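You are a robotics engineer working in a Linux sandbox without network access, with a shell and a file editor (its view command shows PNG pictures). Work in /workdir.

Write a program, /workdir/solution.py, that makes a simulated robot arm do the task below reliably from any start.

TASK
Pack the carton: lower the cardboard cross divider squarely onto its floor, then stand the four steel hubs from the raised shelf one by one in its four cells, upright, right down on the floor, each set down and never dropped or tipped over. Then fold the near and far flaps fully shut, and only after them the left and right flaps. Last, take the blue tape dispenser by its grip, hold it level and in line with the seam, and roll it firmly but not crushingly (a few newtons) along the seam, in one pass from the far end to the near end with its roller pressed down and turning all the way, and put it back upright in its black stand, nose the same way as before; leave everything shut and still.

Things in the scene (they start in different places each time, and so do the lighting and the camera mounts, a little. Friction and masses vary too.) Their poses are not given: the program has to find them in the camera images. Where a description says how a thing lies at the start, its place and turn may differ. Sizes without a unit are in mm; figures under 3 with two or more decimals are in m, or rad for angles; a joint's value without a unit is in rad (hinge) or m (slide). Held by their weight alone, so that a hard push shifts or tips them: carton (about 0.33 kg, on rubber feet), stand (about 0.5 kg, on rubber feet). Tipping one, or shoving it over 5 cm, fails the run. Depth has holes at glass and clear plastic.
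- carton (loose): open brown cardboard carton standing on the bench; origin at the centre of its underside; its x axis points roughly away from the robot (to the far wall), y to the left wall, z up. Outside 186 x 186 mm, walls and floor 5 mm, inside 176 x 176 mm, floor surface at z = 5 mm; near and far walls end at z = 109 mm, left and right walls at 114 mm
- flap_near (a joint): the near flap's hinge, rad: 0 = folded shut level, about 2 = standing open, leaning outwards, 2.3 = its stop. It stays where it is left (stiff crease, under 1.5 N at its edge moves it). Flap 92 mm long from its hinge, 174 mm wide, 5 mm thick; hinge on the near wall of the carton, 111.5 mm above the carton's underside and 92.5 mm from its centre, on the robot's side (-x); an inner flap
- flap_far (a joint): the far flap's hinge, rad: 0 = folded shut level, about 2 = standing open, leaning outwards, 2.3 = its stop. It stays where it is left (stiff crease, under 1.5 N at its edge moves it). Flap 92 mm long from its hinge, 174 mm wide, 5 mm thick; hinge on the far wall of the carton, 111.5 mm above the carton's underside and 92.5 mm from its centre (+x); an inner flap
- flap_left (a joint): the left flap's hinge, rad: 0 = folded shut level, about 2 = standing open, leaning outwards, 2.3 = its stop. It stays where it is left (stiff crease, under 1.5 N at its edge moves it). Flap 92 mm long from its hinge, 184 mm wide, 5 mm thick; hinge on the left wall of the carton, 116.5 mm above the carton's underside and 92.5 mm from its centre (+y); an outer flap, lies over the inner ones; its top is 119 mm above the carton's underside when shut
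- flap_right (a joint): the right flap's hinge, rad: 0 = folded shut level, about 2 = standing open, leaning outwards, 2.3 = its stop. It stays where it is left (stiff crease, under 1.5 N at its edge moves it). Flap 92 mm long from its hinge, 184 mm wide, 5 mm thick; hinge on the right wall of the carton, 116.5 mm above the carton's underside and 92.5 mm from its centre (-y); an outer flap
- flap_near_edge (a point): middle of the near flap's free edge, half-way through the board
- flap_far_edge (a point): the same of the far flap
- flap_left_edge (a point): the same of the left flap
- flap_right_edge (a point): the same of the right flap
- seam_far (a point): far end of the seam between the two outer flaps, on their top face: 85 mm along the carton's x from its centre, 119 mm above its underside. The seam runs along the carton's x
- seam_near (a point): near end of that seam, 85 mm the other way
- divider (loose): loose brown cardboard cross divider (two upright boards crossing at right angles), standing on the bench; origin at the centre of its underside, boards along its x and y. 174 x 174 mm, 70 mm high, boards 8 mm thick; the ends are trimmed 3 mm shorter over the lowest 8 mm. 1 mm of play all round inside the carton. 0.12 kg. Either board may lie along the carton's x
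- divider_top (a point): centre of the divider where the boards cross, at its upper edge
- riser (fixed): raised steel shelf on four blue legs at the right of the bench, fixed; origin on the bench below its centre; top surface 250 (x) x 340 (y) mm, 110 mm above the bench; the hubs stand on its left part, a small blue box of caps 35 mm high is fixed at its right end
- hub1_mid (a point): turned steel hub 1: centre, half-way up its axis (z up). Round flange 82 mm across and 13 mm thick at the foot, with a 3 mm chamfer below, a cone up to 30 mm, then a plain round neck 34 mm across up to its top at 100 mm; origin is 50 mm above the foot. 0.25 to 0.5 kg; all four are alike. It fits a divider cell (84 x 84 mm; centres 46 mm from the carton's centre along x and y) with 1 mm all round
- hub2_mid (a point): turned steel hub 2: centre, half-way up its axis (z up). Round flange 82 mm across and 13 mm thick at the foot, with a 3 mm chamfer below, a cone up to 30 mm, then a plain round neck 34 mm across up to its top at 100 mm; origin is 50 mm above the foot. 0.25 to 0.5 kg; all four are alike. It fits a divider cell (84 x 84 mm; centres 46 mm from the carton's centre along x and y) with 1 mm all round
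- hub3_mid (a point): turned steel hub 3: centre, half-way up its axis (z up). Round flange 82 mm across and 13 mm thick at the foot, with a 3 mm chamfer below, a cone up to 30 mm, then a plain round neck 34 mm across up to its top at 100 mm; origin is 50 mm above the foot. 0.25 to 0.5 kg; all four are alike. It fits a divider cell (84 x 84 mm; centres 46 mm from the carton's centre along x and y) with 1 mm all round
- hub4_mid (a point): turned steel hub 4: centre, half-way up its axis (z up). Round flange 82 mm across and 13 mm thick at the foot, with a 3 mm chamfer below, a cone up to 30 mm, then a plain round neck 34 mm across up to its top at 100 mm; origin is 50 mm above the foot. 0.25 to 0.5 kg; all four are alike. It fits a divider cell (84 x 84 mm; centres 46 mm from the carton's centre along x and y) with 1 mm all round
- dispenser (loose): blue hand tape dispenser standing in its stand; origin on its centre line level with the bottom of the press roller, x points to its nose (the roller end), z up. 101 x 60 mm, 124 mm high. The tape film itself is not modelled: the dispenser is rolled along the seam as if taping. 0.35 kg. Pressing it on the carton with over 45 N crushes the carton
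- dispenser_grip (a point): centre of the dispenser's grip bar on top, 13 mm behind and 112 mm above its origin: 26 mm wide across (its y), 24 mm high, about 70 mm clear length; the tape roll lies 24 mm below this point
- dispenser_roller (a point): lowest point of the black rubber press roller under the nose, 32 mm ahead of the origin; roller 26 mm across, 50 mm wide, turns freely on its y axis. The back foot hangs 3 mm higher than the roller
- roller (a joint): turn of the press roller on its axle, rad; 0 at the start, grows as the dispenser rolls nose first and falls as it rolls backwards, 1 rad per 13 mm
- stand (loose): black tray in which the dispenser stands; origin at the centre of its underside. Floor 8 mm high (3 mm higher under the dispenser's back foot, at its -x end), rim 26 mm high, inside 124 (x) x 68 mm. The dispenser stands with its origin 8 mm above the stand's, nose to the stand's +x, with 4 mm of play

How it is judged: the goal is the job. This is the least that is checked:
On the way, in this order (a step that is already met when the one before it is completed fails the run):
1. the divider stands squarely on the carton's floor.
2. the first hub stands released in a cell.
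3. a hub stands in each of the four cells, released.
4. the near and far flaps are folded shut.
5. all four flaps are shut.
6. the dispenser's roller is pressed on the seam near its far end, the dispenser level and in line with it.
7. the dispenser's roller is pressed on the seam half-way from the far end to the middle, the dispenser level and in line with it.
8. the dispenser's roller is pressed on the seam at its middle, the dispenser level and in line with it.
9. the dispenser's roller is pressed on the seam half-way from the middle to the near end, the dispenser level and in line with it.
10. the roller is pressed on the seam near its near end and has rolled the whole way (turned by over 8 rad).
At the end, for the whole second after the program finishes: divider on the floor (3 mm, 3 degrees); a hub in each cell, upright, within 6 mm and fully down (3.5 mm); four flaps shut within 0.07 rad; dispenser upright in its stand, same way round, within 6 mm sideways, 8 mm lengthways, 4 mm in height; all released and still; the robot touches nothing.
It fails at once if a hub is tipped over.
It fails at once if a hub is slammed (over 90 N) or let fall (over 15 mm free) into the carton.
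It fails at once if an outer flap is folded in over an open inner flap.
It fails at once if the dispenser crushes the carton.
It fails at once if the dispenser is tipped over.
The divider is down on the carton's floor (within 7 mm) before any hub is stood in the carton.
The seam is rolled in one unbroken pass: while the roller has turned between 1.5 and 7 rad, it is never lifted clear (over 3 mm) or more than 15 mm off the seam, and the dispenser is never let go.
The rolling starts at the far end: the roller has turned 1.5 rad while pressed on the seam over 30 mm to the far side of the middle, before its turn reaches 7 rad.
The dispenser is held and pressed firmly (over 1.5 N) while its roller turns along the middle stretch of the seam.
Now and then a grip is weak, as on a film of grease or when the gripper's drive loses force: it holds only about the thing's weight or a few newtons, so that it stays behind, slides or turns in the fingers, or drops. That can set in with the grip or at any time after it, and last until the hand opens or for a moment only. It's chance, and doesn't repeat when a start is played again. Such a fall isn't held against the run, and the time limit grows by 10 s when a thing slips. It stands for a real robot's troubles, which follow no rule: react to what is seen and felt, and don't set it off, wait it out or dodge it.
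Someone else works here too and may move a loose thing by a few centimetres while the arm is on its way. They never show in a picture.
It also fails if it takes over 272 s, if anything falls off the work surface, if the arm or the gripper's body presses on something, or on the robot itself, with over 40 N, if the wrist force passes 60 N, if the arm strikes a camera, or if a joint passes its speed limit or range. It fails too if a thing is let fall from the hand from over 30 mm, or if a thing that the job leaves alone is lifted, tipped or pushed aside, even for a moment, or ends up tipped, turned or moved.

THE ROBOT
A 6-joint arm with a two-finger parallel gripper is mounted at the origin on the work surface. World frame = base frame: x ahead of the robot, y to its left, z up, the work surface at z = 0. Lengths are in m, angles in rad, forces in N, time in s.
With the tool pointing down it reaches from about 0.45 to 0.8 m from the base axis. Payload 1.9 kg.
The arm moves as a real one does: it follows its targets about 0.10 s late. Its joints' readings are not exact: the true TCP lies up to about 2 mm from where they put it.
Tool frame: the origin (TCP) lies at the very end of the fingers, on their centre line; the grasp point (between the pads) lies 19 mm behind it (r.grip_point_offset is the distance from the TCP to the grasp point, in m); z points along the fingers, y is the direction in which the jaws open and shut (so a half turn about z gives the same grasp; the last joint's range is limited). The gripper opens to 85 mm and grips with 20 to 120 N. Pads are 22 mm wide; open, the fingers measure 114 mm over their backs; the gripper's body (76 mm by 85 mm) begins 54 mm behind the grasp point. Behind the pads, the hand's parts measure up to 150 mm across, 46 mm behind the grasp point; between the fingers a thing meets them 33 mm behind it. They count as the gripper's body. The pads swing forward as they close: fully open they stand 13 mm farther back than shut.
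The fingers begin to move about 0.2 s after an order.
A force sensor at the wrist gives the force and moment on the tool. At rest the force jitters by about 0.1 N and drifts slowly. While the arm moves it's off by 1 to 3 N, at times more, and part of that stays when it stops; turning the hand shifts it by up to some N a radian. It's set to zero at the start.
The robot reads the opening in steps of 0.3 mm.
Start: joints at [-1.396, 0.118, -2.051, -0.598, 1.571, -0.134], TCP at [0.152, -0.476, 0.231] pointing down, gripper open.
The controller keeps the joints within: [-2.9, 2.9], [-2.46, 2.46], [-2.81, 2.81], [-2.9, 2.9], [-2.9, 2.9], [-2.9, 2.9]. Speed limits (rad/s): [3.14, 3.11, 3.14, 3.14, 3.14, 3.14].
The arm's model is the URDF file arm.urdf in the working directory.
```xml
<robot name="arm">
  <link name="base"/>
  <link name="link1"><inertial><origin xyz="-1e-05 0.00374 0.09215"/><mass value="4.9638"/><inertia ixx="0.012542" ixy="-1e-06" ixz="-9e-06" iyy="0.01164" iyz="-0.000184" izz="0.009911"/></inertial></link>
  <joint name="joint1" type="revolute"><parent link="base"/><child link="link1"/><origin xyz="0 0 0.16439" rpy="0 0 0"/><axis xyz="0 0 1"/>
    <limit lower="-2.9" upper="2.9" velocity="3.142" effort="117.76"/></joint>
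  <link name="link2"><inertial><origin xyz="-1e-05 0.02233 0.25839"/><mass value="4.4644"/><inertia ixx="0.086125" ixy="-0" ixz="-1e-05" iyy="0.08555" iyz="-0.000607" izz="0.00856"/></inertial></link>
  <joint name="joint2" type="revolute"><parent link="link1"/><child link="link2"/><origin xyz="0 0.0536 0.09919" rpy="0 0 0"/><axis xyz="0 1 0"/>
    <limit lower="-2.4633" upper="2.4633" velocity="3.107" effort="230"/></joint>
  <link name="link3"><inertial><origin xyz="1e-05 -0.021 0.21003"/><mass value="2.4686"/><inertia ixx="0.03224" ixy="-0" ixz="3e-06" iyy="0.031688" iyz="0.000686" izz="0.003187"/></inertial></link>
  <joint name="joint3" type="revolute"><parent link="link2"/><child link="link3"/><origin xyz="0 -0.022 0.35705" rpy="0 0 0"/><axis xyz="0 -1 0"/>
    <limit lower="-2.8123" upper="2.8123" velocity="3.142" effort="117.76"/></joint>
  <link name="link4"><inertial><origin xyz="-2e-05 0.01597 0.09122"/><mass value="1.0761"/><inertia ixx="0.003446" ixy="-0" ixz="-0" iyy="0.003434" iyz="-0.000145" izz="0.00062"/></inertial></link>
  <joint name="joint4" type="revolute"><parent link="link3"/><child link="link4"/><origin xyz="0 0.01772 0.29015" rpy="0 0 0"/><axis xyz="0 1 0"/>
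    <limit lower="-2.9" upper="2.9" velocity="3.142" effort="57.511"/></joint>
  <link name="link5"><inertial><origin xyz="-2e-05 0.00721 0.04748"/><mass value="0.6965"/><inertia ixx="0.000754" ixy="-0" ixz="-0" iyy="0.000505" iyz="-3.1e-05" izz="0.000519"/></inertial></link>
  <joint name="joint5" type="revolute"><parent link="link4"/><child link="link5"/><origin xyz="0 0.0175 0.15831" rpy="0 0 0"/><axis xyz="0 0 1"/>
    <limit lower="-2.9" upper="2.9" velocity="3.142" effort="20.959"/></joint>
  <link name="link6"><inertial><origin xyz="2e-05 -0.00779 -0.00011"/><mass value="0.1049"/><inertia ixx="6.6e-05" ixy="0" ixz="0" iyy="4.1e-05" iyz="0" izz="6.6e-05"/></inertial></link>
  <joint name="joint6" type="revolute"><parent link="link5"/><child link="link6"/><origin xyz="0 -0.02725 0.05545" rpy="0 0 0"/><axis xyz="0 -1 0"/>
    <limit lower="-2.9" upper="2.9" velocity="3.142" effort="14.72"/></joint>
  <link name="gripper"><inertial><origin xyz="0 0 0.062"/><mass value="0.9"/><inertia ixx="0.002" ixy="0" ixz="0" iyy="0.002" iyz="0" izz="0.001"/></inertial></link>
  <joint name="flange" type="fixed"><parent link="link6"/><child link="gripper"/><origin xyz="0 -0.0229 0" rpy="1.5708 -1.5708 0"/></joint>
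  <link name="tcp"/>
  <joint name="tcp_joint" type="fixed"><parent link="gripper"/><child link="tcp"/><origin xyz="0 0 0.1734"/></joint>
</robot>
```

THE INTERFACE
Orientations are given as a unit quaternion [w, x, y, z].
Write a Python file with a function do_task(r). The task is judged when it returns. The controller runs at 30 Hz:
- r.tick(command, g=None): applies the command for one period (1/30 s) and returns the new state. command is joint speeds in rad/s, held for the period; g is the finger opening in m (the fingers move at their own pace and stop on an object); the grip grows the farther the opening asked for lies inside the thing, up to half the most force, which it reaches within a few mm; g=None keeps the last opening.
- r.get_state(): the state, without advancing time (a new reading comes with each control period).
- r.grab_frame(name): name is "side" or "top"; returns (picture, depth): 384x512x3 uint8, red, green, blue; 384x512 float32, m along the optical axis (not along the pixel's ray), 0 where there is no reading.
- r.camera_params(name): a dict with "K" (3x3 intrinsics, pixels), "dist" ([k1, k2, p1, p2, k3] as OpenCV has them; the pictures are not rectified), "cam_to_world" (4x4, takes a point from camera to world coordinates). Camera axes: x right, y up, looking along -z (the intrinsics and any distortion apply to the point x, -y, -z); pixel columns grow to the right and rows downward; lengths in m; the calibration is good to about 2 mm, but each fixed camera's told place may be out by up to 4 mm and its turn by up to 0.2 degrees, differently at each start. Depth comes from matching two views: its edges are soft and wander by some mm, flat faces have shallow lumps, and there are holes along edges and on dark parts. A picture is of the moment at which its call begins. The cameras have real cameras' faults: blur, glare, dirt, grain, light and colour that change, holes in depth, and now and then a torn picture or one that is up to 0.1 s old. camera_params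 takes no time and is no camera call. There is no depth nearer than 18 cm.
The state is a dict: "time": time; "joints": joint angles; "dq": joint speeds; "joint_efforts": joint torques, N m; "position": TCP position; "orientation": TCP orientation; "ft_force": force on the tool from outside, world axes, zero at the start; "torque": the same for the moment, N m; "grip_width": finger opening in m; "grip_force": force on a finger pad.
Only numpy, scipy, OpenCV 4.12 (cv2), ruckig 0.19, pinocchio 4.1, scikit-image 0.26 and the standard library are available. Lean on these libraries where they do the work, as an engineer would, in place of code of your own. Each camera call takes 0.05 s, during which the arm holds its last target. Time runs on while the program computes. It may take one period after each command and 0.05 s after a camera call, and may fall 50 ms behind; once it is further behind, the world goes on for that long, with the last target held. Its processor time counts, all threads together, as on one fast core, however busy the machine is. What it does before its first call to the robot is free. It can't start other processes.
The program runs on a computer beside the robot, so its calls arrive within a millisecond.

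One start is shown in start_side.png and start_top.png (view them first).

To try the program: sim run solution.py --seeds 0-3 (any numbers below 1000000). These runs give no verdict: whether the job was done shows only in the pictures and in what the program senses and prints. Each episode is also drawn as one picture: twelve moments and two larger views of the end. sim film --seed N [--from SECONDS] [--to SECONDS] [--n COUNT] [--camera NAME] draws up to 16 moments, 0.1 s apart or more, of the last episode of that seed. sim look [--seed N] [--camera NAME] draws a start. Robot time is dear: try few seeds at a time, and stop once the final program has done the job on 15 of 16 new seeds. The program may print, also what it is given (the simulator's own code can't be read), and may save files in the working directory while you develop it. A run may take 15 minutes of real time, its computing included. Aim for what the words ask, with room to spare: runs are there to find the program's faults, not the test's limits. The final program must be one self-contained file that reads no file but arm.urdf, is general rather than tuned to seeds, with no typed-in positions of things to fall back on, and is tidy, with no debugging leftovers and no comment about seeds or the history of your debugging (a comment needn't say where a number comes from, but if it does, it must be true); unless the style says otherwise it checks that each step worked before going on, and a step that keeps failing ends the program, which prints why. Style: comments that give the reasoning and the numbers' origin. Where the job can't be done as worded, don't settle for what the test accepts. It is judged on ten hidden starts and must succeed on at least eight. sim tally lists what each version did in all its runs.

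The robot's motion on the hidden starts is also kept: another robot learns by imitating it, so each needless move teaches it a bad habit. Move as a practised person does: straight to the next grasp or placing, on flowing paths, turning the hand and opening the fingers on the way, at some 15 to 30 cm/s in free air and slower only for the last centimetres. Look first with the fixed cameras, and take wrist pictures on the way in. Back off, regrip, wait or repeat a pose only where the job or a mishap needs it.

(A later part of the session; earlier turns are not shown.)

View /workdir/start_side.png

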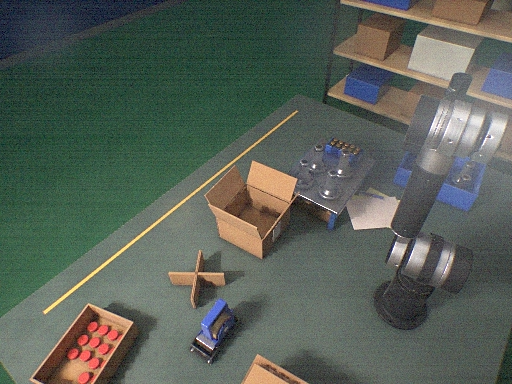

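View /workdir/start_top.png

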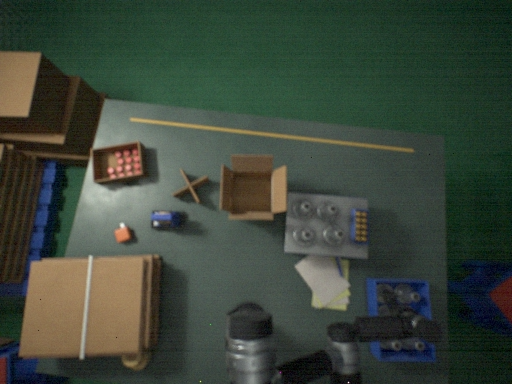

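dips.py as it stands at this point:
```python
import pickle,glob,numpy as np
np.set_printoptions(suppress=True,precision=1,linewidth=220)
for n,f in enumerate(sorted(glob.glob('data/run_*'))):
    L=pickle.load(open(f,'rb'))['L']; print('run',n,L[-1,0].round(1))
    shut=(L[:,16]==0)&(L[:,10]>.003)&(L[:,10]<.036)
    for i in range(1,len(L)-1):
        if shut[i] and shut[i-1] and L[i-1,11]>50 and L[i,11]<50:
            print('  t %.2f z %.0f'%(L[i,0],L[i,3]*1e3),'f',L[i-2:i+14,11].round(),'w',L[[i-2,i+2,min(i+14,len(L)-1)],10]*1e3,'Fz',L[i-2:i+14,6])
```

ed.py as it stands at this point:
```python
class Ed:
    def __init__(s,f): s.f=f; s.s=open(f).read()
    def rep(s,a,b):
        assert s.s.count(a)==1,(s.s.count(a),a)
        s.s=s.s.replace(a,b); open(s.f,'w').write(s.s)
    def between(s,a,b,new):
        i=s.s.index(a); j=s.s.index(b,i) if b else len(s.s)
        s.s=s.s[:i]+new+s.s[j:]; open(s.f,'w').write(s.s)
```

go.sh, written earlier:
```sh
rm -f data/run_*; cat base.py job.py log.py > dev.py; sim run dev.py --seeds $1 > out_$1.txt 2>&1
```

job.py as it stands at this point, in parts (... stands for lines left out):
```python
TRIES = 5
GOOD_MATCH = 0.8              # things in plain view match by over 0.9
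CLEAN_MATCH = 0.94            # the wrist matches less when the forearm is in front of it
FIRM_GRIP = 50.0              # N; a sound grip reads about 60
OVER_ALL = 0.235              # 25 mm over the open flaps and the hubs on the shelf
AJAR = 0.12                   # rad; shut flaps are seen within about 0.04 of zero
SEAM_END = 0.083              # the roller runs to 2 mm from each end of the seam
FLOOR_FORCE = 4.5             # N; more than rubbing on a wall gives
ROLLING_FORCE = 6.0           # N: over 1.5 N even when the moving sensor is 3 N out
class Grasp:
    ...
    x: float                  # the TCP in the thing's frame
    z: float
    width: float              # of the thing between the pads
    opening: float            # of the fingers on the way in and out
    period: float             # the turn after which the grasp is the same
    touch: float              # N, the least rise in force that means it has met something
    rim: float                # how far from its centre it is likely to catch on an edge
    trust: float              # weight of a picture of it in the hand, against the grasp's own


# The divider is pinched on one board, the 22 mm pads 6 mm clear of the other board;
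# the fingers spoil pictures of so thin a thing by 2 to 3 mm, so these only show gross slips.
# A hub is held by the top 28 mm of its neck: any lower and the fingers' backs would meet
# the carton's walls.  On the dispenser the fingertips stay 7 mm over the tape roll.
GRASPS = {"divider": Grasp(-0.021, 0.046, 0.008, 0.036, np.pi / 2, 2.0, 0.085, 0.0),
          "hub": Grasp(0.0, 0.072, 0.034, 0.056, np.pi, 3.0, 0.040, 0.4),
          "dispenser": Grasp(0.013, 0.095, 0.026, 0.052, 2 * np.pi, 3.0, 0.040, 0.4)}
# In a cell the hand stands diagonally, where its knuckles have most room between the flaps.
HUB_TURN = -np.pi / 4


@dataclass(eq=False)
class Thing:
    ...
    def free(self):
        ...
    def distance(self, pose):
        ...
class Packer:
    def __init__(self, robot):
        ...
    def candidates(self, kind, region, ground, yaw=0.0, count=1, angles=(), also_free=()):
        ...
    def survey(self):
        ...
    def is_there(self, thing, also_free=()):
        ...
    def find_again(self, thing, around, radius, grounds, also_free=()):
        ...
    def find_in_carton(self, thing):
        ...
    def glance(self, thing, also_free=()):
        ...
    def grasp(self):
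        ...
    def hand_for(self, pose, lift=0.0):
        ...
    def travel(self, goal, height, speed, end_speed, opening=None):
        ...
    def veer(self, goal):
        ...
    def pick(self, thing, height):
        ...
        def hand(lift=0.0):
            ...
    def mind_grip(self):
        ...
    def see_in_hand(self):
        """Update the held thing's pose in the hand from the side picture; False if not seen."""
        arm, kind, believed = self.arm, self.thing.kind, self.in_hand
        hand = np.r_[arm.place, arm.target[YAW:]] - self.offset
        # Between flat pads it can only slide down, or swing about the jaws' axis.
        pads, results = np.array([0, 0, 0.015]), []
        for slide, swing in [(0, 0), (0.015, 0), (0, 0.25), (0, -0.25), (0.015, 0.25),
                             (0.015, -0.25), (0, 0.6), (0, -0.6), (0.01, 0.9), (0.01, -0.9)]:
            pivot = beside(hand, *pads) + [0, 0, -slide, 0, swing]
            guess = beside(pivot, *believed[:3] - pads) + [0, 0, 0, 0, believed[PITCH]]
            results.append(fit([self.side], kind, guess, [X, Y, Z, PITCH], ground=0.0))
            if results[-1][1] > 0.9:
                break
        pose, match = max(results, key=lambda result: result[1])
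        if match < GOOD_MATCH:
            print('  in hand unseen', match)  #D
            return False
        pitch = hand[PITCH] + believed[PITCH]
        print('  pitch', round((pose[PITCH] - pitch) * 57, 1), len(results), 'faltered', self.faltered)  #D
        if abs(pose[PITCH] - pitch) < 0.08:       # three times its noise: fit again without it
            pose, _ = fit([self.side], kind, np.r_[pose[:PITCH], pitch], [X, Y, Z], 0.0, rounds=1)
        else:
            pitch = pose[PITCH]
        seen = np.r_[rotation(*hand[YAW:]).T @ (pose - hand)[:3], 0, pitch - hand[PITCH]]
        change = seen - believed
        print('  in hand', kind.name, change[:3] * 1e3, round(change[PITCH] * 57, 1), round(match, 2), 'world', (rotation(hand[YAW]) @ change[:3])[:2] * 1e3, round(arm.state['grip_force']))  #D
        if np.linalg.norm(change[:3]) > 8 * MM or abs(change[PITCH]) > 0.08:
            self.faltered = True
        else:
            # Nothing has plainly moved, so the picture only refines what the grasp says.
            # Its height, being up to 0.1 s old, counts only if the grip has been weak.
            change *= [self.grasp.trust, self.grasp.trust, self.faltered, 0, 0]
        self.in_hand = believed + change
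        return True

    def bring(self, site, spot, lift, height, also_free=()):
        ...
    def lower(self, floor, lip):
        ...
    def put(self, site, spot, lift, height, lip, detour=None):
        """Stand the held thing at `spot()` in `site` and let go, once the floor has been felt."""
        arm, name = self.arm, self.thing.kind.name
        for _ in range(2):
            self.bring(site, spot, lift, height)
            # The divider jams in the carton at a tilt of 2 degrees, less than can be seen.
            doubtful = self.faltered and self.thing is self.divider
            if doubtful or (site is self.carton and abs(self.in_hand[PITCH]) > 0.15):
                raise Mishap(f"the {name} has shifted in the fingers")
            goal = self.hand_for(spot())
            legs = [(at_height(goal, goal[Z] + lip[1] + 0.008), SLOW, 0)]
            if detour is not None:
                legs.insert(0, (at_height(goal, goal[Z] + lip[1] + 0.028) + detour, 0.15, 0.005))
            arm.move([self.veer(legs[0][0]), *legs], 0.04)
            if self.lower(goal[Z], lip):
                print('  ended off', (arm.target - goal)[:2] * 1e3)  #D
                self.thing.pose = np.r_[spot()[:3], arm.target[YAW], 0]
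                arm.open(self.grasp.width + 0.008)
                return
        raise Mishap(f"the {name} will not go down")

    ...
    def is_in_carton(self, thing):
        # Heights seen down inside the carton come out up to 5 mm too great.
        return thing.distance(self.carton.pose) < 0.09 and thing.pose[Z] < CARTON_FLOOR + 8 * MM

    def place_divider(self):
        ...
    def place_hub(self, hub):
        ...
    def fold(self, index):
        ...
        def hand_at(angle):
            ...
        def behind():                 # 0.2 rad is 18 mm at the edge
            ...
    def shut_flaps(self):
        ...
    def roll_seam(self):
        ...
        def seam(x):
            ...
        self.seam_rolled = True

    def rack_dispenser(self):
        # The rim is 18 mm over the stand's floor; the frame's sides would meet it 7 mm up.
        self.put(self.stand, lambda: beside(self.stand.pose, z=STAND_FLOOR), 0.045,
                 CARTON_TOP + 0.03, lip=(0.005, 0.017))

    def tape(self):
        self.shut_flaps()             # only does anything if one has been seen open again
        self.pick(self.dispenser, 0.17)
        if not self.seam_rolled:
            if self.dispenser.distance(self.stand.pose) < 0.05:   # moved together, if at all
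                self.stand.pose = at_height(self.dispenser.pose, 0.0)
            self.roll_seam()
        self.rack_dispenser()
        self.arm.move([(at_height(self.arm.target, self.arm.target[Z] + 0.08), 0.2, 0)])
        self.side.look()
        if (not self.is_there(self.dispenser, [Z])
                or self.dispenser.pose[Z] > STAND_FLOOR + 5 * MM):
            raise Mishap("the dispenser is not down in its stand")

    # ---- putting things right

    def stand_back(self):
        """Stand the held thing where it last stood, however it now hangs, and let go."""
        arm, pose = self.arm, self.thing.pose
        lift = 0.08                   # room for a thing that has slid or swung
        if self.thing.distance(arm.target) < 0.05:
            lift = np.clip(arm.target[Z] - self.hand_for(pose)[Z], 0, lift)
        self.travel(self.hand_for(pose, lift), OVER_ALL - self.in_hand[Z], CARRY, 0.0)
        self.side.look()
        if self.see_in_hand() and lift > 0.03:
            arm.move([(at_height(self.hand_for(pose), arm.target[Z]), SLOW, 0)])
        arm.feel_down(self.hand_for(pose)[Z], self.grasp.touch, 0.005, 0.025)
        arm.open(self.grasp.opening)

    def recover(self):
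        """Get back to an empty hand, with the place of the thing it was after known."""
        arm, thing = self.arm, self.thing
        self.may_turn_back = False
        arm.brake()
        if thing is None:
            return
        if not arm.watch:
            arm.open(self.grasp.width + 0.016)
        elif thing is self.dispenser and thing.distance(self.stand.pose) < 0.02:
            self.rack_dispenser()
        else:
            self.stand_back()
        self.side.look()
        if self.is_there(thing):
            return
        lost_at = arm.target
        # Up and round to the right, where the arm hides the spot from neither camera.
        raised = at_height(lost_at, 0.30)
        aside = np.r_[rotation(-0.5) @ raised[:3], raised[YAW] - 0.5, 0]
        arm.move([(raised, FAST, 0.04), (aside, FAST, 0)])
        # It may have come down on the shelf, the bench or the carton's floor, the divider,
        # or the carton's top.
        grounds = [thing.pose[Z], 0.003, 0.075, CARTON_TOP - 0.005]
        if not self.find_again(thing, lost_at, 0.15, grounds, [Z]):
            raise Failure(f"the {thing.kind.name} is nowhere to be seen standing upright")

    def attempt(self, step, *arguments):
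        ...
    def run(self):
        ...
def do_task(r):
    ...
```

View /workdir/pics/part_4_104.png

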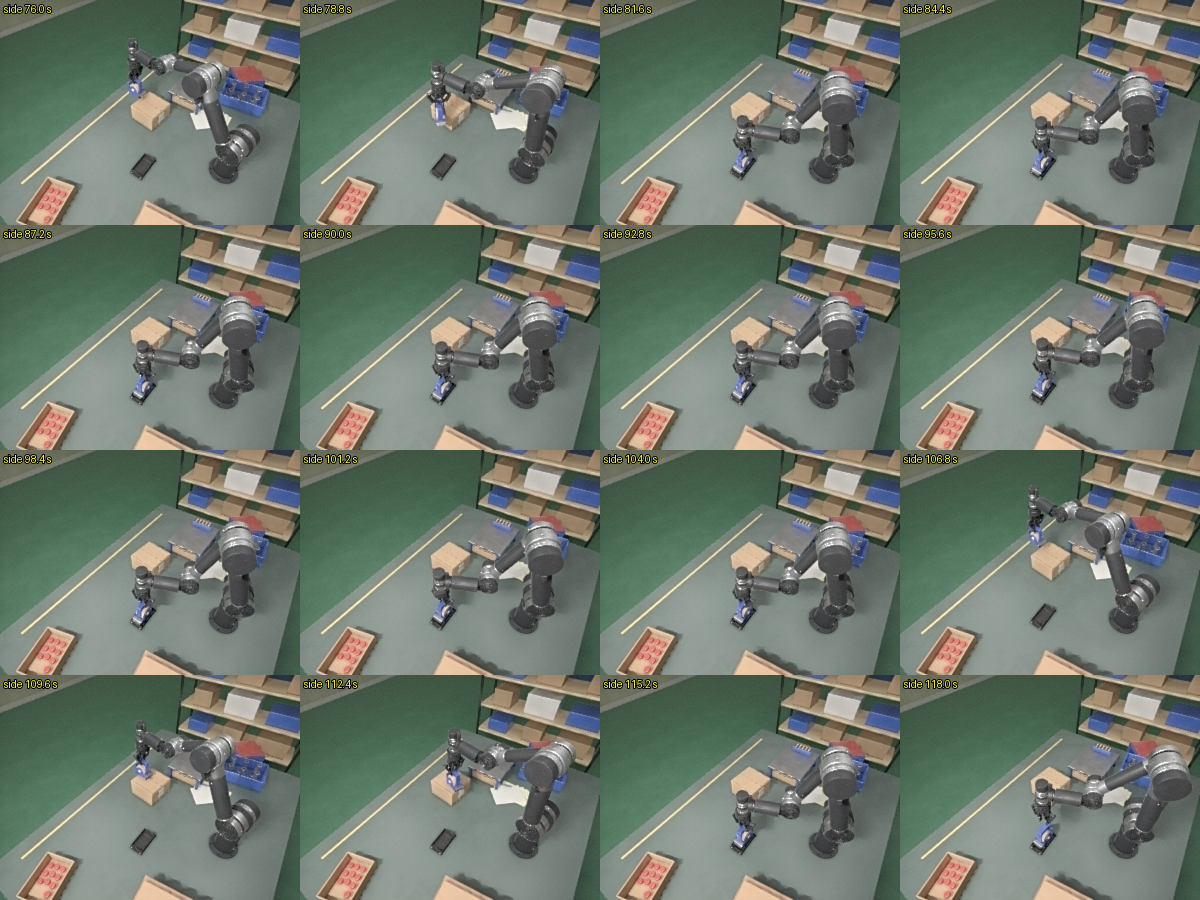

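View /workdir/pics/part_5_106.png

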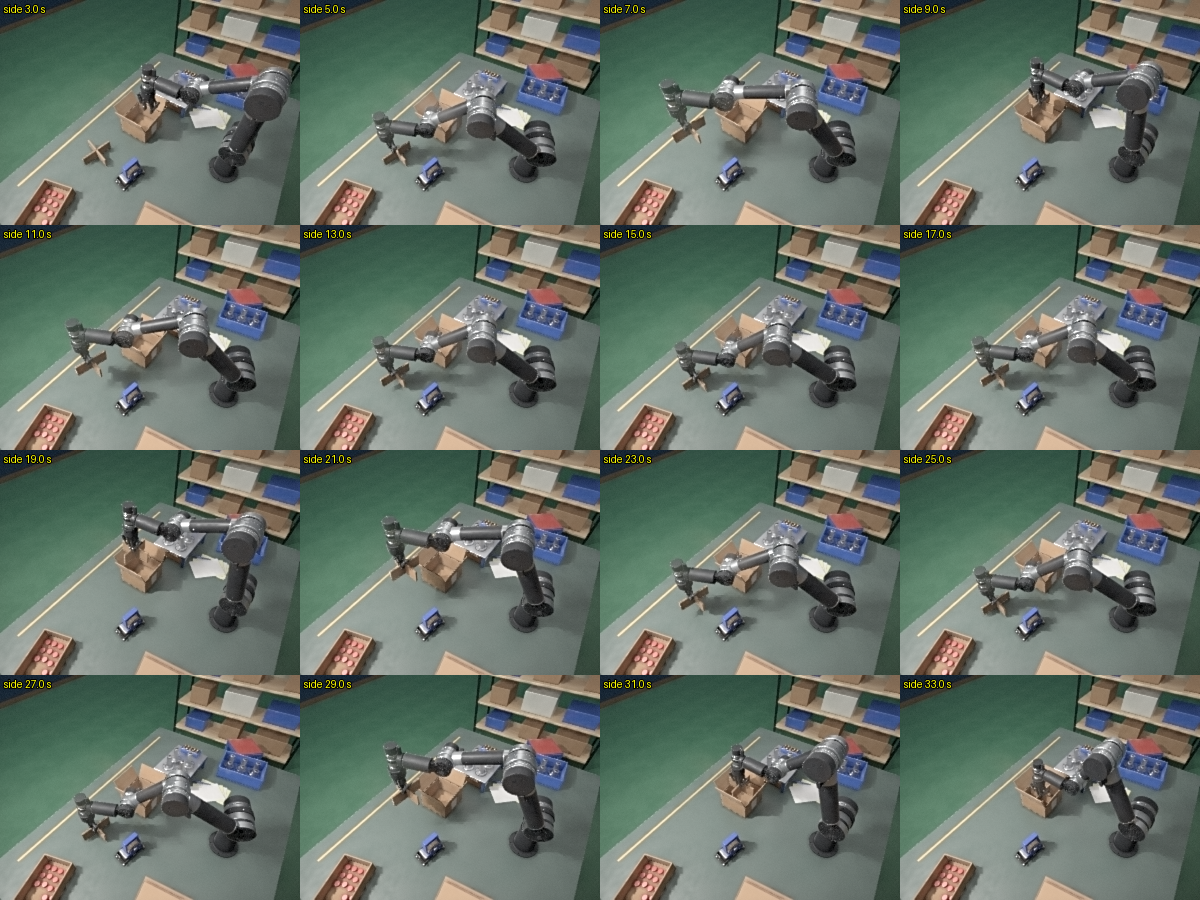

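```bash
cd /workdir && sh go.sh 101,104,106; ls out_101*; grep -E "^seed|Mishap|in hand|pitch|touch|down|bump" out_101,104,106.txt | cut -c1-200; python3 dips.py
```

```text
out_101,104,106.txt
seed 101: ran (89.66 s, 0.29 s of it while the program computed)
    8.0   pitch 3.3 1 faltered False
    8.0   in hand divider [-0.74 -0.59  0.82] 0.0 0.95 world [-0.61  0.73] 59
    9.4   bump 100.1 [-0.64  1.72  2.5 ] [-0.38 -0.04 -0.04] [-1.09  6.2 ]
    12.3   down 0.4 [-4.68  0.73  9.69] bumps 1
    18.1   pitch -1.2 1 faltered False
    18.1   in hand hub [-0.06  0.91 -1.19] 0.0 1.0 world [0.58 0.7 ] 60
    21.2   down 0.8 [-1.57 -1.04  5.2 ] bumps 0
    27.2   pitch -1.0 1 faltered False
    27.2   in hand hub [ 0.29  1.34 -2.75] 0.0 1.0 world [1.13 0.78] 60
    30.2   down 1.2 [-2.34 -0.67  6.45] bumps 0
    36.4   pitch -0.7 1 faltered False
    36.4   in hand hub [-3.27  1.57 -1.64] 0.0 1.0 world [-1.3   3.38] 60
    39.5   down 0.5 [-1.29 -0.81  4.95] bumps 0
    43.7 Mishap: the grip on the hub is weak.
    43.8 Mishap: the hub slipped out of the fingers.
    46.4 Mishap: the grip on the hub is weak.
    46.4 Mishap: the hub slipped out of the fingers.
    51.0   pitch -2.8 1 faltered False
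    51.0   in hand hub [-0.84  2.04 -0.61] 0.0 1.0 world [0.78 2.07] 61
    54.1   down 0.8 [-1.89 -0.02  6.27] bumps 0
    78.3   pitch -0.7 1 faltered False
    78.3   in hand dispenser [-0.75  1.67 -0.5 ] 0.0 0.95 world [-0.79  1.65] 61
    79.5 touch [ 0.56 -0.04 -0.11]
    85.7   pitch -0.2 1 faltered False
    85.7   in hand dispenser [-0.13 -0.73 -0.58] 0.0 0.95 world [-0.73  0.09] 61
    87.3   down 0.4 [-1.51 -0.93  5.82] bumps 0
seed 104: ran (85.78 s, 0.28 s of it while the program computed)
    8.3   pitch 2.0 1 faltered False
    8.3   in hand divider [-0.74 -0.9   0.89] 0.0 0.94 world [-0.83 -0.81] 58
    9.7   bump 100.0 [-0.42  0.59  2.33] [-0.16  0.01 -0.03] [-0.34  2.5 ]
    12.6   down 0.1 [-5.4   0.37  8.38] bumps 1
    18.6   pitch -2.2 1 faltered False
    18.6   in hand hub [ 3.72  0.78 -3.28] 0.0 1.0 world [ 2.94 -2.41] 61
    20.2   bump 67.3 [-0.73  0.8   3.87] [-0.14 -0.   -0.02] [-0.74  4.38]
    20.3   bump 66.8 [-2.01 -0.25  5.86] [-0.22  0.12 -0.05] [0.9  5.21]
    22.7   down 0.7 [-1.88 -0.89  5.56] bumps 2
    29.0   pitch -0.8 1 faltered False
    29.0   in hand hub [ 1.85  0.24 -1.51] 0.0 1.0 world [ 1.36 -1.27] 60
    32.1   down 0.6 [-2.1  -2.38  6.78] bumps 0
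    38.6   pitch -2.4 1 faltered False
    38.6   in hand hub [-2.29  0.55 -1.41] 0.0 0.99 world [-1.02  2.12] 60
    41.7   down 0.3 [-3.29  1.94  7.68] bumps 0
    48.0   pitch -2.2 1 faltered False
    48.0   in hand hub [-1.11 -0.76 -0.23] 0.0 0.99 world [-1.29  0.37] 60
    51.1   down 0.4 [-4.08  1.35  8.82] bumps 0
    74.6   pitch -0.9 1 faltered False
    74.6   in hand dispenser [-1.4   0.18 -1.72] 0.0 0.93 world [-1.38  0.31] 60
    75.8 touch [ 0.46 -0.1  -0.27]
    81.8   pitch 1.2 1 faltered False
    81.8   in hand dispenser [ 0.44  1.1  -1.45] 0.0 0.92 world [ 1.1  -0.45] 60
    83.5   down 0.4 [-4.79 -0.78  9.66] bumps 0
seed 106: ran (87.37 s, 0.33 s of it while the program computed)
    8.6   pitch 0.4 1 faltered False
    8.6   in hand divider [-1.6  -1.18  3.48] 0.0 0.94 world [-1.16  1.61] 58
    12.3   down 0.1 [-2.26  0.56  5.82] bumps 0
    16.4 Mishap: the hub slipped out of the fingers.
    21.2   pitch -1.9 1 faltered False
    21.2   in hand hub [ 1.67  2.1  -1.15] 0.0 1.0 world [2.67 0.28] 61
    24.3   down 0.3 [-1.4  -0.77  6.72] bumps 0
    30.5   pitch -0.9 1 faltered False
    30.5   in hand hub [ 0.62  2.16 -0.87] 0.0 1.0 world [1.98 1.07] 60
    33.6   down 0.6 [-1.94 -0.14  7.65] bumps 0
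    40.1   pitch 0.1 1 faltered False
    40.1   in hand hub [-1.12 -1.2  -0.22] 0.0 0.99 world [-1.64 -0.03] 61
    43.2   down 0.2 [-2.88  1.44  7.49] bumps 0
    49.5   pitch -1.7 1 faltered False
    49.5   in hand hub [-0.91  0.9  -1.27] 0.0 0.99 world [-0.    1.28] 60
    52.6   down 0.6 [-2.35  0.03  7.31] bumps 0
    76.1   pitch -1.6 1 faltered False
    76.1   in hand dispenser [-1.23  0.61 -0.38] 0.0 0.94 world [-1.23  0.61] 61
    77.3 touch [ 0.58  0.   -0.13]
    83.3   pitch 1.8 10 faltered False
    83.3   in hand dispenser [-1.04 -1.49 -2.75] 0.0 0.89 world [-1.23  1.33] 61
    85.0   down 0.4 [-1.51 -0.9   5.54] bumps 0
seed 101 drawn, picture: /workdir/pics/film_53_101.png
seed 104 drawn, picture: /workdir/pics/film_53_104.png
seed 106 drawn, picture: /workdir/pics/film_53_106.png
run 0 84.4
run 1 86.0
  t 16.17 z 183 f [61. 61. 29. 22. 20. 17. 13.  7.  0.  0.  0.  0.  0.  0.  0.  0.] w [32.3 33.4  0. ] Fz [-0.1 -3.3 -3.4 -3.8 -2.9 -2.5 -3.3 -2.7 -2.  -1.3 -0.6 -0.5  0.8  0.6  1.6  1.3]
run 2 88.3
  t 43.51 z 183 f [60. 60. 31. 10.  8.  7.  6.  4.  2.  0.  0.  0.  0.  0.  0.  0.] w [32.3 33.6  0. ] Fz [ 1.1  0.1 -3.3 -2.4 -2.9 -1.2 -1.5 -1.2 -1.8 -0.8 -0.3  0.3  0.3  1.1  2.5  1.6]
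  t 46.17 z 183 f [61. 61. 48. 25. 20. 18. 15. 11.  7.  0.  0.  0.  0.  0.  0.  0.] w [32.3 33.4  0. ] Fz [ 0.7 -0.6 -4.  -3.6 -2.8 -1.9 -2.  -1.2 -1.7 -0.3 -0.5 -0.2  1.6  1.8  2.3  2.5]
```

```bash
cd /workdir && python3 - <<'P'
import cv2,numpy as np
a=cv2.imread('pics/part_4_104.png')
T=[a[225*(i//4):225*(i//4+1),300*(i%4):300*(i%4+1)] for i in range(16)]
c=[]
for i,t in enumerate(T):
    y=60 if i in(0,1,11,12,13) else 130
    c.append(cv2.resize(t[y:y+60,115:170],None,fx=5,fy=5,interpolation=cv2.INTER_CUBIC))
cv2.imwrite('o.png',np.vstack([np.hstack(c[4*k:4*k+4]) for k in range(4)]))
P
grep -h -B3 -A8 "faltered True" out_*.txt | grep -E "pitch|in hand|touch|down|Mishap" | cut -c1-150 | head -80
```

View /workdir/o.png

```text
    8.6   pitch 4.6 1 faltered True
    8.6   in hand divider [-4.24 -1.46  0.71] 4.6 0.94 world [-1.32  4.28] 60
    8.6 Mishap: the divider has shifted in the fingers.
    11.4   pitch 3.7 1 faltered True
    11.4   in hand divider [-1.22  0.69 -4.31] 0.0 0.93 world [0.07 1.4 ] 60
    19.8   pitch 2.3 1 faltered False
    68.8 Mishap: the grip on the dispenser is weak.
    69.7   pitch 1.4 1 faltered True
    69.7   in hand dispenser [-0.55 -0.78 -0.77] 0.0 0.93 world [-0.84  0.45] 42
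    71.7   down -1.1 [-1.2  -0.57  4.69] bumps 0
    50.6   pitch -0.9 1 faltered True
    50.6   in hand hub [ 0.04 -0.44 -6.19] 0.0 0.95 world [-0.36  0.25] 63
    55.7   down 0.2 [-1.43 -1.05  4.78] bumps 1
    71.8   pitch -0.9 1 faltered True
    71.8   in hand dispenser [ 1.94 -0.15  2.85] 0.0 0.94 world [ 1.92 -0.3 ] 66
    72.7 touch [ 0.67 -0.08  4.15]
    78.6   pitch 1.2 1 faltered True
    78.6   in hand dispenser [-1.07 -1.08  0.98] 0.0 0.92 world [-1.08  1.07] 66
    80.2   down 1.7 [-1.28  0.65  4.74] bumps 0
```

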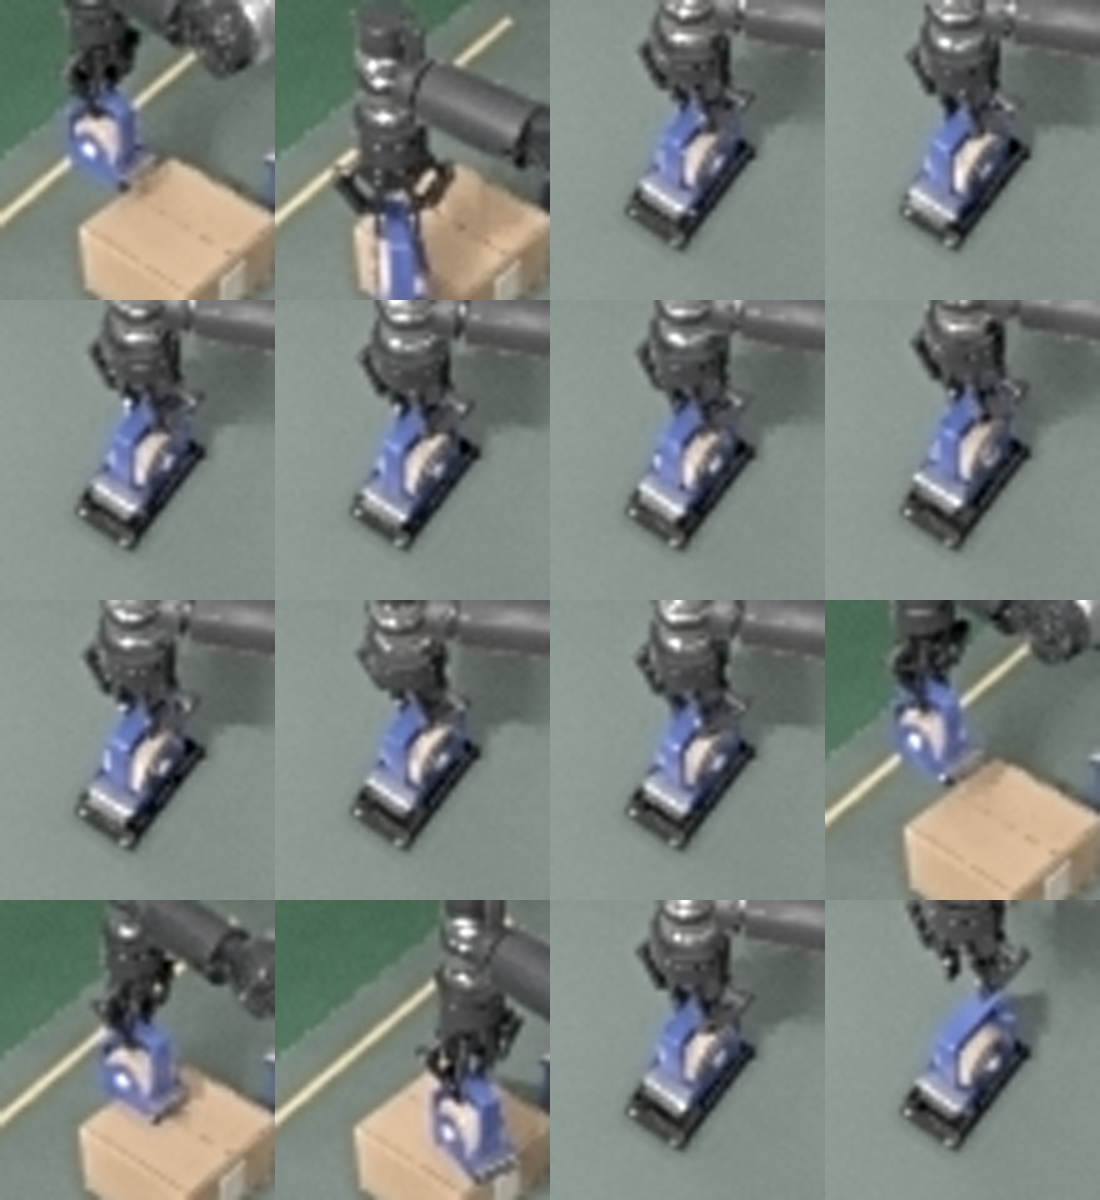

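```bash
cd /workdir && grep -h -B1 "in hand divider" out_*.txt outi.txt | grep -v '^--' | paste - - | cut -c1-150; grep -h -B1 "in hand disp" out_*.txt | grep pitch | awk '{printf "%s ",$3}'; echo; grep -h -B1 "in hand hub" out_*.txt | grep pitch | awk '{printf "%s ",$3}'
```

```text
    7.7   check carton [ 0.31 -0.06  0.57] [2.02 1.98 2.04 1.92] 0.96	    7.7   in hand divider [-1.46  0.87 -0.38] 1.9 0.98 world [0.68 1.56] 0 0 58
    9.0   check carton [-0.16 -0.45  0.18] [2.01 2.11 2.1  1.97] 0.96	    9.0   in hand divider [-1.18  0.84  0.24] 0.8 0.98 world [0.98 1.07] 0 0 58
    9.9   check carton [-0.32 -0.69 -0.08] [2.05 2.08 2.11 1.92] 0.97	    9.9   in hand divider [-0.17  1.15 -0.65] 3.7 0.99 world [1.15 0.19] 0 0 58
    9.1   check carton [ 0.56 -0.58 -0.47] [2.05 1.98 2.06 1.94] 0.96	    9.1   in hand divider [-0.86  0.34  0.63] 2.6 0.98 world [0.44 0.82] 0 0 58
    8.0   pitch 3.3 1 faltered False	    8.0   in hand divider [-0.74 -0.59  0.82] 0.0 0.95 world [-0.61  0.73] 59
    8.3   pitch 2.0 1 faltered False	    8.3   in hand divider [-0.74 -0.9   0.89] 0.0 0.94 world [-0.83 -0.81] 58
    8.6   pitch 0.4 1 faltered False	    8.6   in hand divider [-1.6  -1.18  3.48] 0.0 0.94 world [-1.16  1.61] 58
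    8.4   pitch 3.4 1 faltered False	    8.4   in hand divider [-0.66 -3.45  3.16] 0.0 0.94 world [-3.4   0.89] 58
    8.9   pitch 4.0 1 faltered False	    8.9   in hand divider [-1.71 -1.78  5.2 ] 0.0 0.93 world [-1.94  1.52] 58
    8.8   pitch 0.4 1 faltered False	    8.8   in hand divider [-1.41 -2.97  3.04] 0.0 0.93 world [-2.76  1.78] 58
    9.2   pitch 2.3 1 faltered False	    9.2   in hand divider [-0.47 -1.99  1.49] 0.0 0.95 world [-1.97  0.54] 58
    8.6   pitch 4.6 1 faltered True	    8.6   in hand divider [-4.24 -1.46  0.71] 4.6 0.94 world [-1.32  4.28] 60
    11.4   pitch 3.7 1 faltered True	    11.4   in hand divider [-1.22  0.69 -4.31] 0.0 0.93 world [0.07 1.4 ] 60
    19.8   pitch 2.3 1 faltered False	    19.8   in hand divider [-1.87 -1.52  4.2 ] 0.0 0.94 world [-1.45  1.92] 58
    8.2   pitch 2.2 1 faltered False	    8.2   in hand divider [-1.98 -1.56  2.86] 0.0 0.96 world [-1.32  2.15] 58
    8.8   pitch 1.9 1 faltered False	    8.8   in hand divider [-1.22 -0.78  1.68] 0.0 0.94 world [-0.63  1.3 ] 59
    9.8   pitch 1.9 1 faltered False	    9.8   in hand divider [-0.6  -0.66  1.03] 0.0 0.94 world [-0.66  0.59] 58
    8.3   pitch 0.8 1 faltered False	    8.3   in hand divider [-2.75  0.13  2.14] 0.0 0.95 world [0.44 2.71] 58
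    8.0   pitch 3.5 1 faltered False	    8.0   in hand divider [ 0.22 -3.56  2.56] 0.0 0.93 world [-3.55 -0.35] 59
    7.7   pitch -1.3 1 faltered False	    7.7   in hand divider [-0.86  0.52  2.36] 0.0 0.98 world [-0.83  0.57] 58
    8.4   pitch 3.6 1 faltered False	    8.4   in hand divider [-0.87 -2.73  0.47] 0.0 0.98 world [-2.7   0.97] 58
    8.2   pitch 2.0 1 faltered False	    8.2   in hand divider [-0.92 -0.76  0.87] 0.0 0.97 world [-0.69  0.97] 58
    8.7   pitch 1.5 1 faltered False	    8.7   in hand divider [-0.   -0.52  0.25] 0.0 0.98 world [-0.52 -0.03] 58
    9.0   pitch 1.7 1 faltered False	    9.0   in hand divider [-0.01 -1.11 -1.7 ] 0.0 0.99 world [-1.11 -0.07] 58
    8.7   pitch 2.2 1 faltered False	    8.7   in hand divider [-0.98 -1.74 -0.07] 0.0 0.98 world [-1.64  1.15] 58
    8.0   pitch 1.2 1 faltered False	    8.0   in hand divider [-0.31 -2.75 -0.14] 0.0 0.98 world [-2.68  0.67] 58
    8.5   pitch 0.2 1 faltered False	    8.5   in hand divider [-0.75 -2.65 -2.84] 0.0 0.99 world [-2.57  0.97] 58
    8.5   pitch 2.8 1 faltered False	    8.5   in hand divider [-1.51  1.32  1.18] 0.0 0.95 world [-1.37  1.46] 58
-0.7 -0.2 -0.9 1.2 -1.6 1.8 -2.2 0.3 0.8 -0.6 0.2 -0.0 -1.8 0.5 -1.1 0.5 -1.2 0.1 0.6 -0.4 -0.1 1.0 -0.1 -0.1 1.4 0.5 1.5 -1.9 0.2 0.5 0.5 -0.5 -0.4 1.4 1.0 -0.1 0.7 -0.7 -0.7 0.8 -0.1 -0.9 1.2 
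-1.2 -1.0 -0.7 -2.8 -2.2 -0.8 -2.4 -2.2 -1.9 -0.9 0.1 -1.7 -0.4 -0.9 0.1 -1.9 1.9 -0.3 -1.7 -3.2 -1.0 -1.2 -0.8 -3.2 0.5 -0.2 -2.6 -2.3 -0.8 -0.4 -1.3 -1.3 -1.2 -0.3 -3.6 -1.7 -0.9 -1.9 -2.0 -2.7 -1.5 0.1 -2.0 -0.6 -1.4 -1.2 -2.1 -0.5 -1.7 -1.1 -0.7 0.3 -0.7 -1.9 -3.1 -3.1 0.2 0.0 -1.6 0.3 -1.8 1.3 0.7 -1.9 1.8 2.0 -1.7 -0.9 -1.7 -0.7 -3.4 -1.2 1.6 -0.4 0.1 -0.5 1.7 2.0 -0.5 -0.6 0.1 1.5 -0.8 1.1
```

```bash
cd /workdir && python3 - <<'P'
from ed import Ed
j=Ed('job.py')
j.rep('''against the grasp's own
''','''against the grasp's own
    seen_shift: float         # the least shift and swing in the hand that a picture proves:
    seen_swing: float         # some three spreads beyond the error seen with a sound grip
''')
j.rep("np.pi / 2, 2.0, 0.085, 0.0)","np.pi / 2, 2.0, 0.085, 0.0, 0.011, 0.12)")
j.rep("np.pi, 3.0, 0.040, 0.4),","np.pi, 3.0, 0.040, 0.4, 0.008, 0.09),")
j.rep("2 * np.pi, 3.0, 0.040, 0.4)}","2 * np.pi, 3.0, 0.040, 0.4, 0.008, 0.07)}")
j.rep("arm, kind, believed = self.arm, self.thing.kind, self.in_hand","arm, kind, grasp, believed = self.arm, self.thing.kind, self.grasp, self.in_hand")
j.rep("if abs(pose[PITCH] - pitch) < 0.08:       # three times its noise: fit again without it",
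      "if abs(pose[PITCH] - pitch) < grasp.seen_swing:       # only noise: fit again without it")
j.rep("if np.linalg.norm(change[:3]) > 8 * MM or abs(change[PITCH]) > 0.08:","if np.linalg.norm(change[:3]) > grasp.seen_shift or abs(change[PITCH]) > grasp.seen_swing:")
j.rep("[self.grasp.trust, self.grasp.trust, self.faltered, 0, 0]","[grasp.trust, grasp.trust, self.faltered, 0, 0]")
j.between("            if self.lower(goal[Z], lip):","        raise Mishap(f\"the {name} will not go down\")",
'''            felt = self.lower(goal[Z], lip)
            # In a weak grip a thing gives way instead of pushing back, and trying again
            # will not help.  This low it is safe to let go and see where it stands.
            if felt or arm.place[Z] < goal[Z] + 0.012:
                print('  ended off', (arm.target - goal)[:2] * 1e3)  #D
                self.thing.pose = np.r_[spot()[:3], arm.target[YAW], 0]
                arm.open(self.grasp.width + 0.008)
                if not felt:
                    raise Mishap(f"the floor was not felt under the {name}")
                return
''')
j.rep('''and let go, once the floor has been felt."""''','''and let go."""''')
j.between("    def tape(self):","    # ---- putting things right",'''    def is_racked(self):
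        pose = self.dispenser.pose
        return self.stand.distance(pose) < 0.012 and pose[Z] < STAND_FLOOR + 5 * MM

    def tape(self):
        arm = self.arm
        self.shut_flaps()             # only does anything if one has been seen open again
        if not self.seam_rolled:
            self.pick(self.dispenser, 0.17)
            if self.dispenser.distance(self.stand.pose) < 0.05:   # moved together, if at all
                self.stand.pose = at_height(self.dispenser.pose, 0.0)
            self.roll_seam()
            self.rack_dispenser()
        elif not self.is_racked():
            self.pick(self.dispenser, 0.17)
            self.rack_dispenser()
        arm.move([(at_height(arm.target, max(arm.target[Z], 0.18)), 0.2, 0)])
        self.side.look()
        if not (self.is_there(self.dispenser, [Z]) and self.is_racked()):
            raise Mishap("the dispenser is not down in its stand")

''')
j.rep('''        # Heights seen down inside the carton come out up to 5 mm too great.
        return thing.distance(self.carton.pose) < 0.09 and thing.pose[Z] < CARTON_FLOOR + 8 * MM
''','''        # Down in a cell a hub's height is seen up to 5 mm too great.
        highest = CARTON_FLOOR + (8 if thing.kind is HUB else 4) * MM
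        return thing.distance(self.carton.pose) < 0.09 and thing.pose[Z] < highest
''')
P
grep -n "def recover" -A32 job.py | head -24
```

```text
531:    def recover(self):
532-        """Get back to an empty hand, with the place of the thing it was after known."""
533-        arm, thing = self.arm, self.thing
534-        self.may_turn_back = False
535-        arm.brake()
536-        if thing is None:
537-            return
538-        if not arm.watch:
539-            arm.open(self.grasp.width + 0.016)
540-        elif thing is self.dispenser and thing.distance(self.stand.pose) < 0.02:
541-            self.rack_dispenser()
542-        else:
543-            self.stand_back()
544-        self.side.look()
545-        if self.is_there(thing):
546-            return
547-        lost_at = arm.target
548-        # Up and round to the right, where the arm hides the spot from neither camera.
549-        raised = at_height(lost_at, 0.30)
550-        aside = np.r_[rotation(-0.5) @ raised[:3], raised[YAW] - 0.5, 0]
551-        arm.move([(raised, FAST, 0.04), (aside, FAST, 0)])
552-        # It may have come down on the shelf, the bench or the carton's floor, the divider,
553-        # or the carton's top.
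554-        grounds = [thing.pose[Z], 0.003, 0.075, CARTON_TOP - 0.005]
```

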